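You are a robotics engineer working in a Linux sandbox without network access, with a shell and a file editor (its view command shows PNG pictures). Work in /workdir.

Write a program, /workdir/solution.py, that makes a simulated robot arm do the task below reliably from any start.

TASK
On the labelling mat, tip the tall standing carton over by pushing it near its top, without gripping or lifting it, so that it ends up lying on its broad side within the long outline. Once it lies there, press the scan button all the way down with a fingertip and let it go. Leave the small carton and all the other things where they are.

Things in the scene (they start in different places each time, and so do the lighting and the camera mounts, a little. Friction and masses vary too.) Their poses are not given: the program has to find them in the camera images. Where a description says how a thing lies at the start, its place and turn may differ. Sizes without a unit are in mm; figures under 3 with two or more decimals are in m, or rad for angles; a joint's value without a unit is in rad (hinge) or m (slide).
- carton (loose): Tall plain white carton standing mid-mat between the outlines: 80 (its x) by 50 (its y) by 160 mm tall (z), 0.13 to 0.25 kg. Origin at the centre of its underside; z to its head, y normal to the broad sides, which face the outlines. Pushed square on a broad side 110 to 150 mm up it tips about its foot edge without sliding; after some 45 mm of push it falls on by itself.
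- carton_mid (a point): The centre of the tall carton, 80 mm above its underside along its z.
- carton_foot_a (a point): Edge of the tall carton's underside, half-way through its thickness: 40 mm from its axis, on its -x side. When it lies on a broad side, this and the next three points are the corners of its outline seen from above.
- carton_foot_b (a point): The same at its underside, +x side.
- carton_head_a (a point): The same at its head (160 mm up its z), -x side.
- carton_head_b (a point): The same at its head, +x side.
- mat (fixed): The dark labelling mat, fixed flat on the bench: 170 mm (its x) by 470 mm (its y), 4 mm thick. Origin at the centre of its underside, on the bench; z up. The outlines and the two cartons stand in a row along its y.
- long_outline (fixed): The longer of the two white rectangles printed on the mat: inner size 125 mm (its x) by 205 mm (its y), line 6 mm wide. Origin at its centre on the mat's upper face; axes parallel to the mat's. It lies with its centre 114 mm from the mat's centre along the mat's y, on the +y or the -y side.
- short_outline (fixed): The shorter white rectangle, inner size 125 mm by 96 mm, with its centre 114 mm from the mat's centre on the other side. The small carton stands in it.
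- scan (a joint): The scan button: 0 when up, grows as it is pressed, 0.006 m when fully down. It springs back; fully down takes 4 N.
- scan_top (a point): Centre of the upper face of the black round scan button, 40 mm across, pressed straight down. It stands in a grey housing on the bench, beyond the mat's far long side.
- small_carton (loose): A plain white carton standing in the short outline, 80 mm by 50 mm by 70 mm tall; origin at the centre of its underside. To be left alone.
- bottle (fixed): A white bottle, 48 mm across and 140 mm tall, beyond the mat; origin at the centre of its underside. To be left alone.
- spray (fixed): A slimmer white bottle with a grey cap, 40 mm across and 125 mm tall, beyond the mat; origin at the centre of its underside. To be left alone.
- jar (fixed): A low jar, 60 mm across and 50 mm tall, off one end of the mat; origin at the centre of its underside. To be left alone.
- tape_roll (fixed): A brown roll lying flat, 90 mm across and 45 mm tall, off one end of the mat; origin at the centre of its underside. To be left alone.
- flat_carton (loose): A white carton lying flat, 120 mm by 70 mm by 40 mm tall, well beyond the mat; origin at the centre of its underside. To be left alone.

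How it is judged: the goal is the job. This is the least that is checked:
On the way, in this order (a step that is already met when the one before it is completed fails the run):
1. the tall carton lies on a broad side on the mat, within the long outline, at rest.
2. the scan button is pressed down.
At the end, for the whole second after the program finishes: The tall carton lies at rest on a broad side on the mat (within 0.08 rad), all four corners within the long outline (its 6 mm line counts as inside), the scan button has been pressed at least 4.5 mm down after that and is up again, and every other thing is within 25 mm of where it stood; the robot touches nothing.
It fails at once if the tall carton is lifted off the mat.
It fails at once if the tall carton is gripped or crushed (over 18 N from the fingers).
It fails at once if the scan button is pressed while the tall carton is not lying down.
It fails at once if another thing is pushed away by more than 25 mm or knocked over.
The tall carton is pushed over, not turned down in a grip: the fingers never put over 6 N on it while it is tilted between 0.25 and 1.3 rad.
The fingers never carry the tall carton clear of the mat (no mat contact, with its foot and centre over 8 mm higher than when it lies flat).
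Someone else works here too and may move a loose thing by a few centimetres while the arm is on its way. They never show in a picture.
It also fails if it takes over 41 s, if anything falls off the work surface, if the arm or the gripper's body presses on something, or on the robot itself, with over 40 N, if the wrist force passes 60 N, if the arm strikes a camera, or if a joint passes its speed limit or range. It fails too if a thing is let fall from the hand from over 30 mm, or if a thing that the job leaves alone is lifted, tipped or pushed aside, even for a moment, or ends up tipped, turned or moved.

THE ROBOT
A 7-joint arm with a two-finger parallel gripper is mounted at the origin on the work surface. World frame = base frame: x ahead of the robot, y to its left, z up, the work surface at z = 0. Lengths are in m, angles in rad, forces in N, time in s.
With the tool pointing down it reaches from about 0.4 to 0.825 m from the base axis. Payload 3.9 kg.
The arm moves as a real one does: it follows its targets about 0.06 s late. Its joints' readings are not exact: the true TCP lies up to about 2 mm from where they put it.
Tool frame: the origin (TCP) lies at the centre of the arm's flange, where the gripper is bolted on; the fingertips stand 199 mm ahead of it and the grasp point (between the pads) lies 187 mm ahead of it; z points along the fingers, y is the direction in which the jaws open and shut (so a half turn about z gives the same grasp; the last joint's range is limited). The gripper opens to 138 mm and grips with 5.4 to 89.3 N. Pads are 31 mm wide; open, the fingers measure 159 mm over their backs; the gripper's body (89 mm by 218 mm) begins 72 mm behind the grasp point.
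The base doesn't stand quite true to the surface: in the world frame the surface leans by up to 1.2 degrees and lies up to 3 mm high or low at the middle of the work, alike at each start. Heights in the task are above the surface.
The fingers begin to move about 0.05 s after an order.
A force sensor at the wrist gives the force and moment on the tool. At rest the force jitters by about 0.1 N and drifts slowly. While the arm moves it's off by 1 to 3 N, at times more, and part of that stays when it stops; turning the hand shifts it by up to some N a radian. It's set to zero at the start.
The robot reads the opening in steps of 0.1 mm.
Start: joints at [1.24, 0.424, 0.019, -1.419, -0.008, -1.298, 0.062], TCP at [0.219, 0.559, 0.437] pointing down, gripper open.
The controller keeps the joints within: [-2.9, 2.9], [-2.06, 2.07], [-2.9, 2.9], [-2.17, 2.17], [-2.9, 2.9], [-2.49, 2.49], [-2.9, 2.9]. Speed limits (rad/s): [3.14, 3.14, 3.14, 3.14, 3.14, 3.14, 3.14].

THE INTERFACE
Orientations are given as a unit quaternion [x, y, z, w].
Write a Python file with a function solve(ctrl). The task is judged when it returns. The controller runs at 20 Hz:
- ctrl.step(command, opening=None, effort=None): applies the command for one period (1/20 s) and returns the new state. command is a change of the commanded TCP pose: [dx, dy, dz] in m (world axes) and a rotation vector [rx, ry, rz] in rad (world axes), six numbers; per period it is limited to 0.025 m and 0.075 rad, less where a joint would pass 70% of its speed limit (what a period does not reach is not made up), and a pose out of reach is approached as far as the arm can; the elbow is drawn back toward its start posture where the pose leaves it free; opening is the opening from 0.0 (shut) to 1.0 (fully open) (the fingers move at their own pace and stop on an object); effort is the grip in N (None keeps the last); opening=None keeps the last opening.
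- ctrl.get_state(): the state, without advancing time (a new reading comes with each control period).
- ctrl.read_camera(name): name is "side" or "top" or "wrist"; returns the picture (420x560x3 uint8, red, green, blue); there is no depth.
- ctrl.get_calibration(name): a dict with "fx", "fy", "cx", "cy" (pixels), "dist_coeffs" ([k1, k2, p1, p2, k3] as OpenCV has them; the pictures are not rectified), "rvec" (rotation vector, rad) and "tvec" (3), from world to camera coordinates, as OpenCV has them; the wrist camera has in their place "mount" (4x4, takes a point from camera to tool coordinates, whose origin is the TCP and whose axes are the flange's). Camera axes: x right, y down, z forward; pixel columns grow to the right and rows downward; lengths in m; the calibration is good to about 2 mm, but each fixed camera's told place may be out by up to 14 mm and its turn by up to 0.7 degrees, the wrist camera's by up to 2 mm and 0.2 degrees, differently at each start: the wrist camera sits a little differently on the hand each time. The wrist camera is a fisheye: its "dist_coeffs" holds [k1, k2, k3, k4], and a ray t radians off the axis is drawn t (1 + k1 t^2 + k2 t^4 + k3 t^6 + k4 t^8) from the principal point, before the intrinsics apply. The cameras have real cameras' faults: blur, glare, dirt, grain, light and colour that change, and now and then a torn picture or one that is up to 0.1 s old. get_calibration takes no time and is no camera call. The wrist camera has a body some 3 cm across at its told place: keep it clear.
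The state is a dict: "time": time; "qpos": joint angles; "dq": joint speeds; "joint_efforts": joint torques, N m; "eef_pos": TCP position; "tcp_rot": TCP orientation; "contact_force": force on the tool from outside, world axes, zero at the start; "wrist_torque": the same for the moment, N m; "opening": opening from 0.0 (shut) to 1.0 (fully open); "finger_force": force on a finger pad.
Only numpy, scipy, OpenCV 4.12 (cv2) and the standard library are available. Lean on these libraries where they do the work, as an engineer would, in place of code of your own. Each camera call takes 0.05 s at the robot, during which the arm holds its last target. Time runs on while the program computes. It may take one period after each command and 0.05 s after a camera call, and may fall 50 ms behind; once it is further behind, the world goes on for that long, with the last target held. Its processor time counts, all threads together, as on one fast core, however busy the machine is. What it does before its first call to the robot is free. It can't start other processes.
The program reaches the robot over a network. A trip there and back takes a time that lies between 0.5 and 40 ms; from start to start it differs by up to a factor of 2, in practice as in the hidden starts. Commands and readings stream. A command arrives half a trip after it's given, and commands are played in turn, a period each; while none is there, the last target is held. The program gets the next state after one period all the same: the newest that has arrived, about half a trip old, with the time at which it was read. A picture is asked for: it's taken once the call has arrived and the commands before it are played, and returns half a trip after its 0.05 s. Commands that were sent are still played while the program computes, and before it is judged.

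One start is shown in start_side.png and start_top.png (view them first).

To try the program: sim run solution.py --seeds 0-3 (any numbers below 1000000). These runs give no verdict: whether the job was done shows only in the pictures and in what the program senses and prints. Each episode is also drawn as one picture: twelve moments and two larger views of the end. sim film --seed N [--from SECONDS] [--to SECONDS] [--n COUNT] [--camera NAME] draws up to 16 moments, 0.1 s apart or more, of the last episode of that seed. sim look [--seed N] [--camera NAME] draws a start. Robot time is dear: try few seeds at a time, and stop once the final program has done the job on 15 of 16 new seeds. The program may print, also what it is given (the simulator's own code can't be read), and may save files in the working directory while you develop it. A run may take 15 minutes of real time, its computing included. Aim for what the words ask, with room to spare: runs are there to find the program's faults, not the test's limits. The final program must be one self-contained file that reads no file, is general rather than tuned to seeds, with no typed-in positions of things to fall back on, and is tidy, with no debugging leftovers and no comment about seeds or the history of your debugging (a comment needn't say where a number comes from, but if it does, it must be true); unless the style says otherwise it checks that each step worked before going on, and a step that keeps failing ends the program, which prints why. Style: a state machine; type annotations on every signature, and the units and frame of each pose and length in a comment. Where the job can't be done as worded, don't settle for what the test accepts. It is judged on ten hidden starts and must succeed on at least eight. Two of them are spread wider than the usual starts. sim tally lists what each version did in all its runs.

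View /workdir/start_side.png

View /workdir/start_top.png

```bash
cd /workdir; ls -la; sim --help; sim run --help; sim look --help; sim film --help; nproc; python3 -V
```

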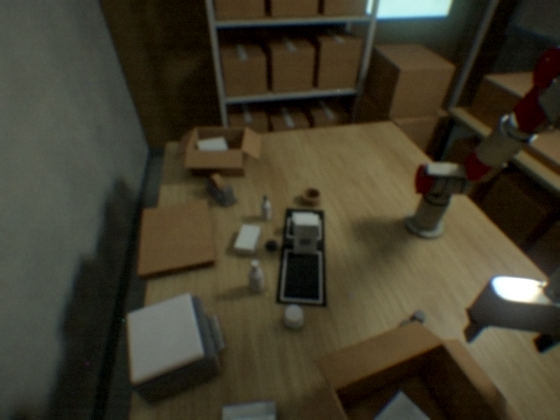

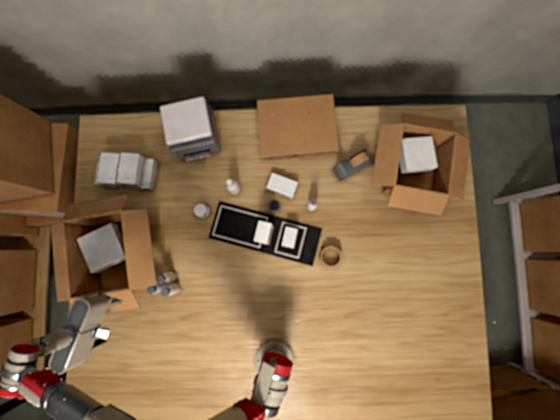

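```text
total 620
drwxr-xr-x  3 agent agent   4096 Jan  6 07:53 .
drwxr-xr-x 23 root  root    4096 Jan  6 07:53 ..
drwxr-xr-x  2 agent agent   4096 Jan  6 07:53 pics
-rw-r--r--  1 agent agent 302827 Jan  1  1970 start_side.png
-rw-r--r--  1 agent agent 317257 Jan  1  1970 start_top.png
usage: sim [-h] {run,look,film,tally} ...

positional arguments:
  {run,look,film,tally}

options:
  -h, --help            show this help message and exit
usage: sim run [-h] [--seeds SEEDS] [--film] program

positional arguments:
  program

options:
  -h, --help     show this help message and exit
  --seeds SEEDS
  --film
usage: sim look [-h] [--seed SEED] [--camera CAMERA]

options:
  -h, --help       show this help message and exit
  --seed SEED
  --camera CAMERA
usage: sim film [-h] [--seed SEED] [--from START] [--to STOP] [--n N]
                [--camera CAMERA]

options:
  -h, --help       show this help message and exit
  --seed SEED
  --from START
  --to STOP
  --n N
  --camera CAMERA
4
Python 3.13.15
```

```bash
cd /workdir; for s in 1 2 3 4 5 6; do sim look --seed $s --camera top; done; sim look --seed 1 --camera wrist; ls pics; sim tally
```

```text
picture: /workdir/pics/look_1.png
picture: /workdir/pics/look_2.png
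picture: /workdir/pics/look_3.png
picture: /workdir/pics/look_4.png
picture: /workdir/pics/look_5.png
picture: /workdir/pics/look_6.png
picture: /workdir/pics/look_7.png
look_1.png
look_2.png
look_3.png
look_4.png
look_5.png
look_6.png
look_7.png
no runs yet
```

```bash
cd /workdir; python3 -c "
import cv2,numpy as np
im=[cv2.imread(f'pics/look_{i}.png') for i in range(1,8)]
print([i.shape for i in im])
cv2.imwrite('m.png',np.vstack([np.hstack(im[:3]),np.hstack(im[3:6])]))"
```

View /workdir/m.png

View /workdir/pics/look_7.png

```text
[(420, 560, 3), (420, 560, 3), (420, 560, 3), (420, 560, 3), (420, 560, 3), (420, 560, 3), (420, 560, 3)]
```

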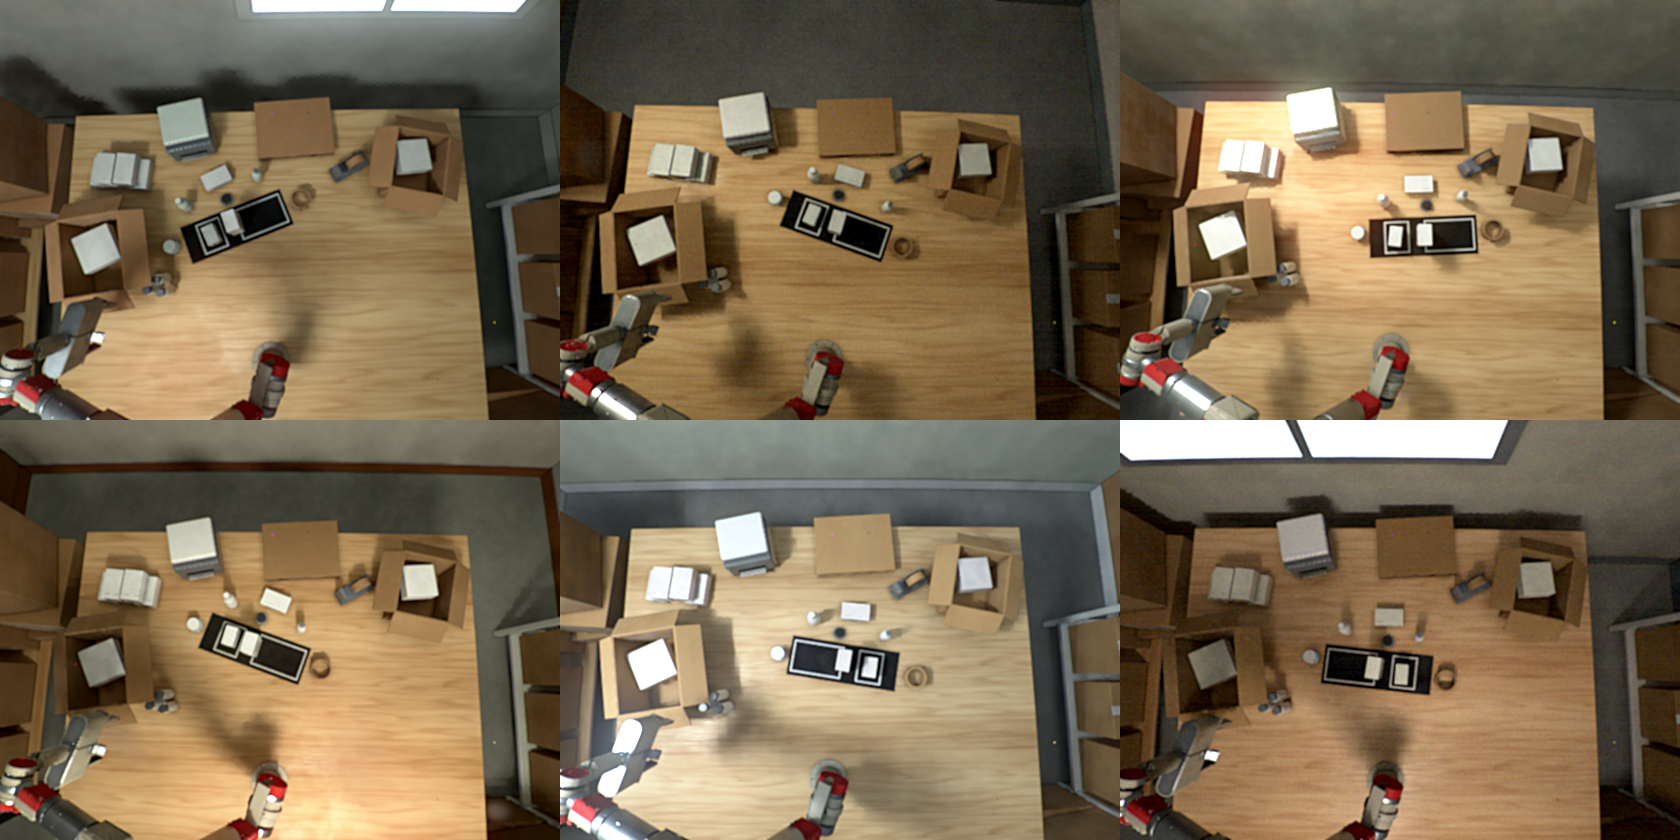

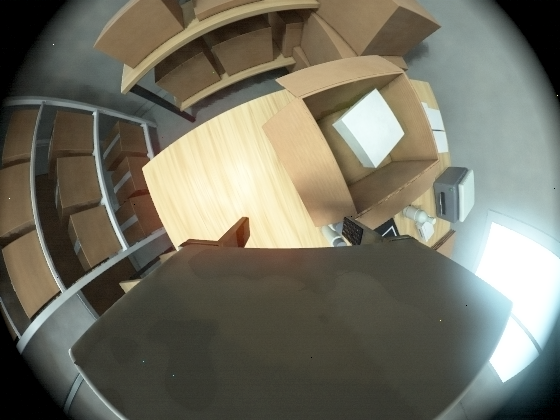

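```bash
cd /workdir; mkdir -p d; cat > probe0.py <<'E'
import numpy as np, cv2, pickle
def solve(ctrl):
    np.set_printoptions(precision=4,suppress=True)
    for n in ("top","side","wrist"):
        print(n, ctrl.get_calibration(n))
    print(ctrl.get_state())
    pickle.dump({n:(ctrl.get_calibration(n),ctrl.read_camera(n)) for n in ("top","side","wrist")},open('d/p0.pkl','wb'))
    print(ctrl.get_state())
E
sim run probe0.py --seeds 1; ls d pics
```

```text
seed 1: ran (1.48 s)
  peaks (forces smoothed over 0.04 s; joint_speed as a share of its limit): {'wrist_N': 0.51, 'joint_speed': 0.0}
  printed:
    top {'fx': 292.25, 'fy': 292.25, 'cx': 282.75, 'cy': 216.0, 'dist_coeffs': array([-0.0299,  0.    ,  0.    ,  0.    ,  0.    ]), 'rvec': array([ 2.1324, -2.1767,  0.1167]), 'tvec': array([-0.0322,  0.5909,  1.2075])}
    side {'fx': 304.71000000000004, 'fy': 304.71000000000004, 'cx': 283.5833333333333, 'cy': 213.18666666666667, 'dist_coeffs': array([0., 0., 0., 0., 0.]), 'rvec': array([ 0.3387,  2.7933, -1.1822]), 'tvec': array([0.5828, 0.0226, 1.2893])}
    wrist {'fx': 133.4375, 'fy': 133.17499999999998, 'cx': 280.375, 'cy': 207.44375, 'dist_coeffs': array([ 0.1013, -0.0175,  0.    ,  0.    ]), 'mount': array([[ 0.001 , -0.9714, -0.2374,  0.07  ],
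           [ 1.    ,  0.0012, -0.001 , -0.0233],
           [ 0.0012, -0.2374,  0.9714,  0.0195],
           [ 0.    ,  0.    ,  0.    ,  1.    ]])}
    {'time': 0.0, 'qpos': array([ 1.2435,  0.4244,  0.026 , -1.4198, -0.0053, -1.2968,  0.0652]), 'dq': array([ 0.0065, -0.001 ,  0.0029,  0.003 ,  0.0017,  0.0013,  0.0084]), 'joint_efforts': array([ -0.2922, -42.4197,  -1.7935,  19.4548,  -0.9475,  -0.1449,
             0.0133]), 'eef_pos': array([0.2133, 0.5613, 0.4367]), 'tcp_rot': array([ 0.8243,  0.5661, -0.0014, -0.0025]), 'contact_force': array([0., 0., 0.]), 'wrist_torque': array([ 0.0039, -0.009 ,  0.0027]), 'finger_force': 0.0, 'opening': 1.0002762029364733}
    {'time': 0.1833, 'qpos': array([ 1.244 ,  0.4243,  0.026 , -1.4196, -0.0054, -1.2968,  0.0652]), 'dq': array([-0.0102,  0.    ,  0.0019,  0.0014,  0.011 ,  0.0004, -0.0035]), 'joint_efforts': array([ -0.2886, -42.3586,  -1.7967,  19.4416,  -0.9435,  -0.1464,
             0.0059]), 'eef_pos': array([0.213 , 0.5614, 0.4369]), 'tcp_rot': array([ 0.8242,  0.5663, -0.0013, -0.0025]), 'contact_force': array([0.3234, 0.0322, 0.1461]), 'wrist_torque': array([-0.009 , -0.0273,  0.0048]), 'finger_force': 0.0, 'opening': 1.0002762029364733}
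1 run
d:
p0.pkl

pics:
look_1.png
look_2.png
look_3.png
look_4.png
look_5.png
look_6.png
look_7.png
```

```bash
cd /workdir; cat > base.py <<'E'
import numpy as np, cv2, pickle, time
from scipy.spatial.transform import Rotation as Rot
def proj_fixed(cal,P):
    K=np.array([[cal['fx'],0,cal['cx']],[0,cal['fy'],cal['cy']],[0,0,1]])
    return cv2.projectPoints(P.reshape(-1,3),np.array(cal['rvec']),np.array(cal['tvec']),K,np.array(cal['dist_coeffs']))[0].reshape(P.shape[:-1]+(2,))
def find_mat(cal,img):
    res=0.005
    xs=np.arange(0.15,1.0,res); ys=np.arange(-0.6,0.6,res)
    X,Y=np.meshgrid(xs,ys,indexing='ij')
    uv=proj_fixed(cal,np.stack([X,Y,0*X+0.004],-1)).astype(np.float32)
    g=cv2.remap(img.max(2),uv[...,0],uv[...,1],cv2.INTER_LINEAR).astype(np.float32)
    best=(-1,)
    n=56; a=np.arange(-n,n+1)*res
    A,B=np.meshgrid(a,a,indexing='ij')
    for yaw in np.radians(np.arange(0,360,3)):
        u=A*np.cos(yaw)+B*np.sin(yaw); v=-A*np.sin(yaw)+B*np.cos(yaw)
        mat=(abs(v)<0.085)&(abs(u)<0.235)
        ring=(abs(v)<0.105)&(abs(u)<0.255)&~mat
        dark=mat&((abs(v)>0.072)|(u<-0.175))|((abs(v)<0.055)&(u>0.05)&(u<0.21))
        t=ring/ring.sum()-dark/dark.sum()
        r=cv2.matchTemplate(np.log(g+20),t.astype(np.float32),cv2.TM_CCORR)
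        _,m,_,l=cv2.minMaxLoc(r)
        if m>best[0]: best=(m,xs[l[1]+n],ys[l[0]+n],yaw)
    return best
class Arm:
    def __init__(s,ctrl):
        s.c=ctrl; s.st=ctrl.get_state(); s.log=[]
    def step(s,cmd,o=None):
        s.st=s.c.step(cmd,opening=o); return s.st
    def move(s,p,yaw,v=0.3,w=1.1,o=None,fix=True):
        R=Rot.from_euler('xz',[np.pi,yaw])
        for k in range(2 if fix else 1):
            dp=np.array(p)-s.st['eef_pos']; dr=(R*Rot.from_quat(s.st['tcp_rot']).inv()).as_rotvec()
            T=max(np.linalg.norm(dp)/v*1.5,np.linalg.norm(dr)/w*1.5,0.2 if k else 0.4)
            n=int(np.ceil(T*20)); t=np.linspace(0,1,n+1); f=np.diff(3*t*t-2*t**3)
            for x in f: s.step(np.r_[dp,dr]*x,o)
            for _ in range(5): s.step(np.zeros(6))
            print('t',round(s.st['time'],2),'err',np.round(np.array(p)-s.st['eef_pos'],4),np.round((R*Rot.from_quat(s.st['tcp_rot']).inv()).as_rotvec(),3),'q',np.round(s.st['qpos'],2))
    def snap(s,tag,cams=('wrist',)):
        for n in cams:
            im=s.c.read_camera(n); s.log.append((tag,n,s.c.get_calibration(n),s.c.get_state(),im))
E
python3 - <<'E'
import sys; sys.path.insert(0,'/workdir')
from base import *
d=pickle.load(open('/workdir/d/p0.pkl','rb'))
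t=time.time();print(find_mat(*d['top']),time.time()-t)
for i in range(1,7): print(find_mat(d['top'][0],cv2.imread(f'/workdir/pics/look_{i}.png')))
for n in('top','side'):
    c=d[n][0];print(-Rot.from_rotvec(c['rvec']).inv().apply(c['tvec']))
E
cat base.py > probe1.py; cat >> probe1.py <<'E'
def solve(ctrl):
    a=Arm(ctrl); a.snap('start',('top','side'))
    m,x,y,yaw=find_mat(a.log[0][2],a.log[0][4]); print(m,x,y,yaw)
    if yaw>np.pi: yaw-=2*np.pi
    u=np.array([np.cos(yaw),np.sin(yaw),0]); c=np.array([x,y,0]); 
    far=np.array([u[1],-u[0],0]); far*=np.sign(far[0]); fy=np.arctan2(far[1],far[0]); Z=np.array([0,0,1.])
    a.move(a.st['eef_pos']+[0,-0.03,0.08],1.2,fix=False,o=0)
    a.move(c-0.07*far+0.47*Z,fy,v=0.4); a.snap('A',('wrist','top','side'))
    a.move(c-0.09*far+0.41*Z,fy); a.snap('B')
    a.move(c+0.03*far+0.43*Z,fy); a.snap('C')
    a.move(c-0.075*u+0.43*Z,yaw); a.snap('D',('wrist','top','side'))
    a.move(c+0.0*u+0.43*Z,yaw); a.snap('E')
    pickle.dump(a.log,open(f'd/p1_{x:.3f}_{y:.3f}.pkl','wb'))
E
sim run probe1.py --seeds 1; ls d
```

```text
(1.4116188287734985, np.float64(0.5550000000000004), np.float64(0.1600000000000007), np.float64(5.078908123303499)) 0.17905306816101074
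(1.4121463298797607, np.float64(0.5550000000000004), np.float64(0.1600000000000007), np.float64(5.078908123303499))
(1.6054824590682983, np.float64(0.5550000000000004), np.float64(-0.014999999999999458), np.float64(4.34586983746588))
(1.0954324007034302, np.float64(0.5050000000000003), np.float64(-0.12999999999999956), np.float64(4.71238898038469))
(1.1942299604415894, np.float64(0.5450000000000004), np.float64(0.08000000000000063), np.float64(4.34586983746588))
(1.0439567565917969, np.float64(0.4800000000000003), np.float64(-0.03999999999999948), np.float64(1.413716694115407))
(1.3228111267089844, np.float64(0.4550000000000003), np.float64(0.07000000000000062), np.float64(1.4660765716752369))
[ 0.44208664 -0.05664147  1.26869601]
[0.77850785 0.74584781 0.9165257 ]
seed 1: ran (11.82 s, 0.18 s of it while the program computed)
  peaks (forces smoothed over 0.04 s; joint_speed as a share of its limit): {'wrist_N': 6.65, 'joint_speed': 0.36}
  printed:
    1.4116188287734985 0.5550000000000004 0.1600000000000007 5.078908123303499
    t 1.01 err [-0.0029  0.0023 -0.0027] [-0.001  0.004  0.003] q [ 1.23  0.34  0.02 -1.34 -0.01 -1.46  0.05]
    t 3.11 err [-0.0014 -0.0007  0.0022] [ 0.    -0.002  0.002] q [ 0.55  0.29 -0.29 -1.56  0.08 -1.3  -0.11]
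    t 3.56 err [-0.0027 -0.0007 -0.0005] [ 0.002  0.004 -0.   ] q [ 0.53  0.28 -0.25 -1.56  0.07 -1.3  -0.1 ]
    t 4.39 err [0.0008 0.0011 0.0001] [-0.001  0.     0.001] q [ 0.5   0.27 -0.22 -1.73  0.06 -1.15 -0.1 ]
    t 4.84 err [0.0005 0.0003 0.0001] [ 0.001 -0.002  0.   ] q [ 0.49  0.27 -0.19 -1.73  0.05 -1.15 -0.09]
    t 5.81 err [ 0.0021  0.0008 -0.0003] [ 0.001 -0.002  0.   ] q [ 0.4   0.46 -0.09 -1.39  0.04 -1.29 -0.06]
    t 6.26 err [-0.0017 -0.0007  0.001 ] [ 0. -0. -0.] q [ 0.39  0.46 -0.07 -1.39  0.03 -1.29 -0.06]
    t 8.72 err [-0.0003 -0.0006 -0.0002] [ 0.002 -0.002 -0.   ] q [ 0.63  0.43 -0.23 -1.46  0.1  -1.27  1.59]
    t 9.18 err [ 0.0004  0.0006 -0.0003] [-0.001  0.002  0.   ] q [ 0.6   0.42 -0.2  -1.47  0.08 -1.26  1.6 ]
    t 10.01 err [ 0.0019 -0.0048  0.001 ] [-0.004  0.002 -0.018] q [ 0.46  0.42 -0.17 -1.47  0.07 -1.26  1.47]
    t 10.46 err [-0.0021  0.0054 -0.    ] [ 0.004 -0.004  0.018] q [ 0.43  0.42 -0.15 -1.46  0.06 -1.27  1.5 ]
seed 1 drawn, picture: /workdir/pics/film_2_1.png
1 run
p0.pkl
p1_0.555_0.160.pkl
```

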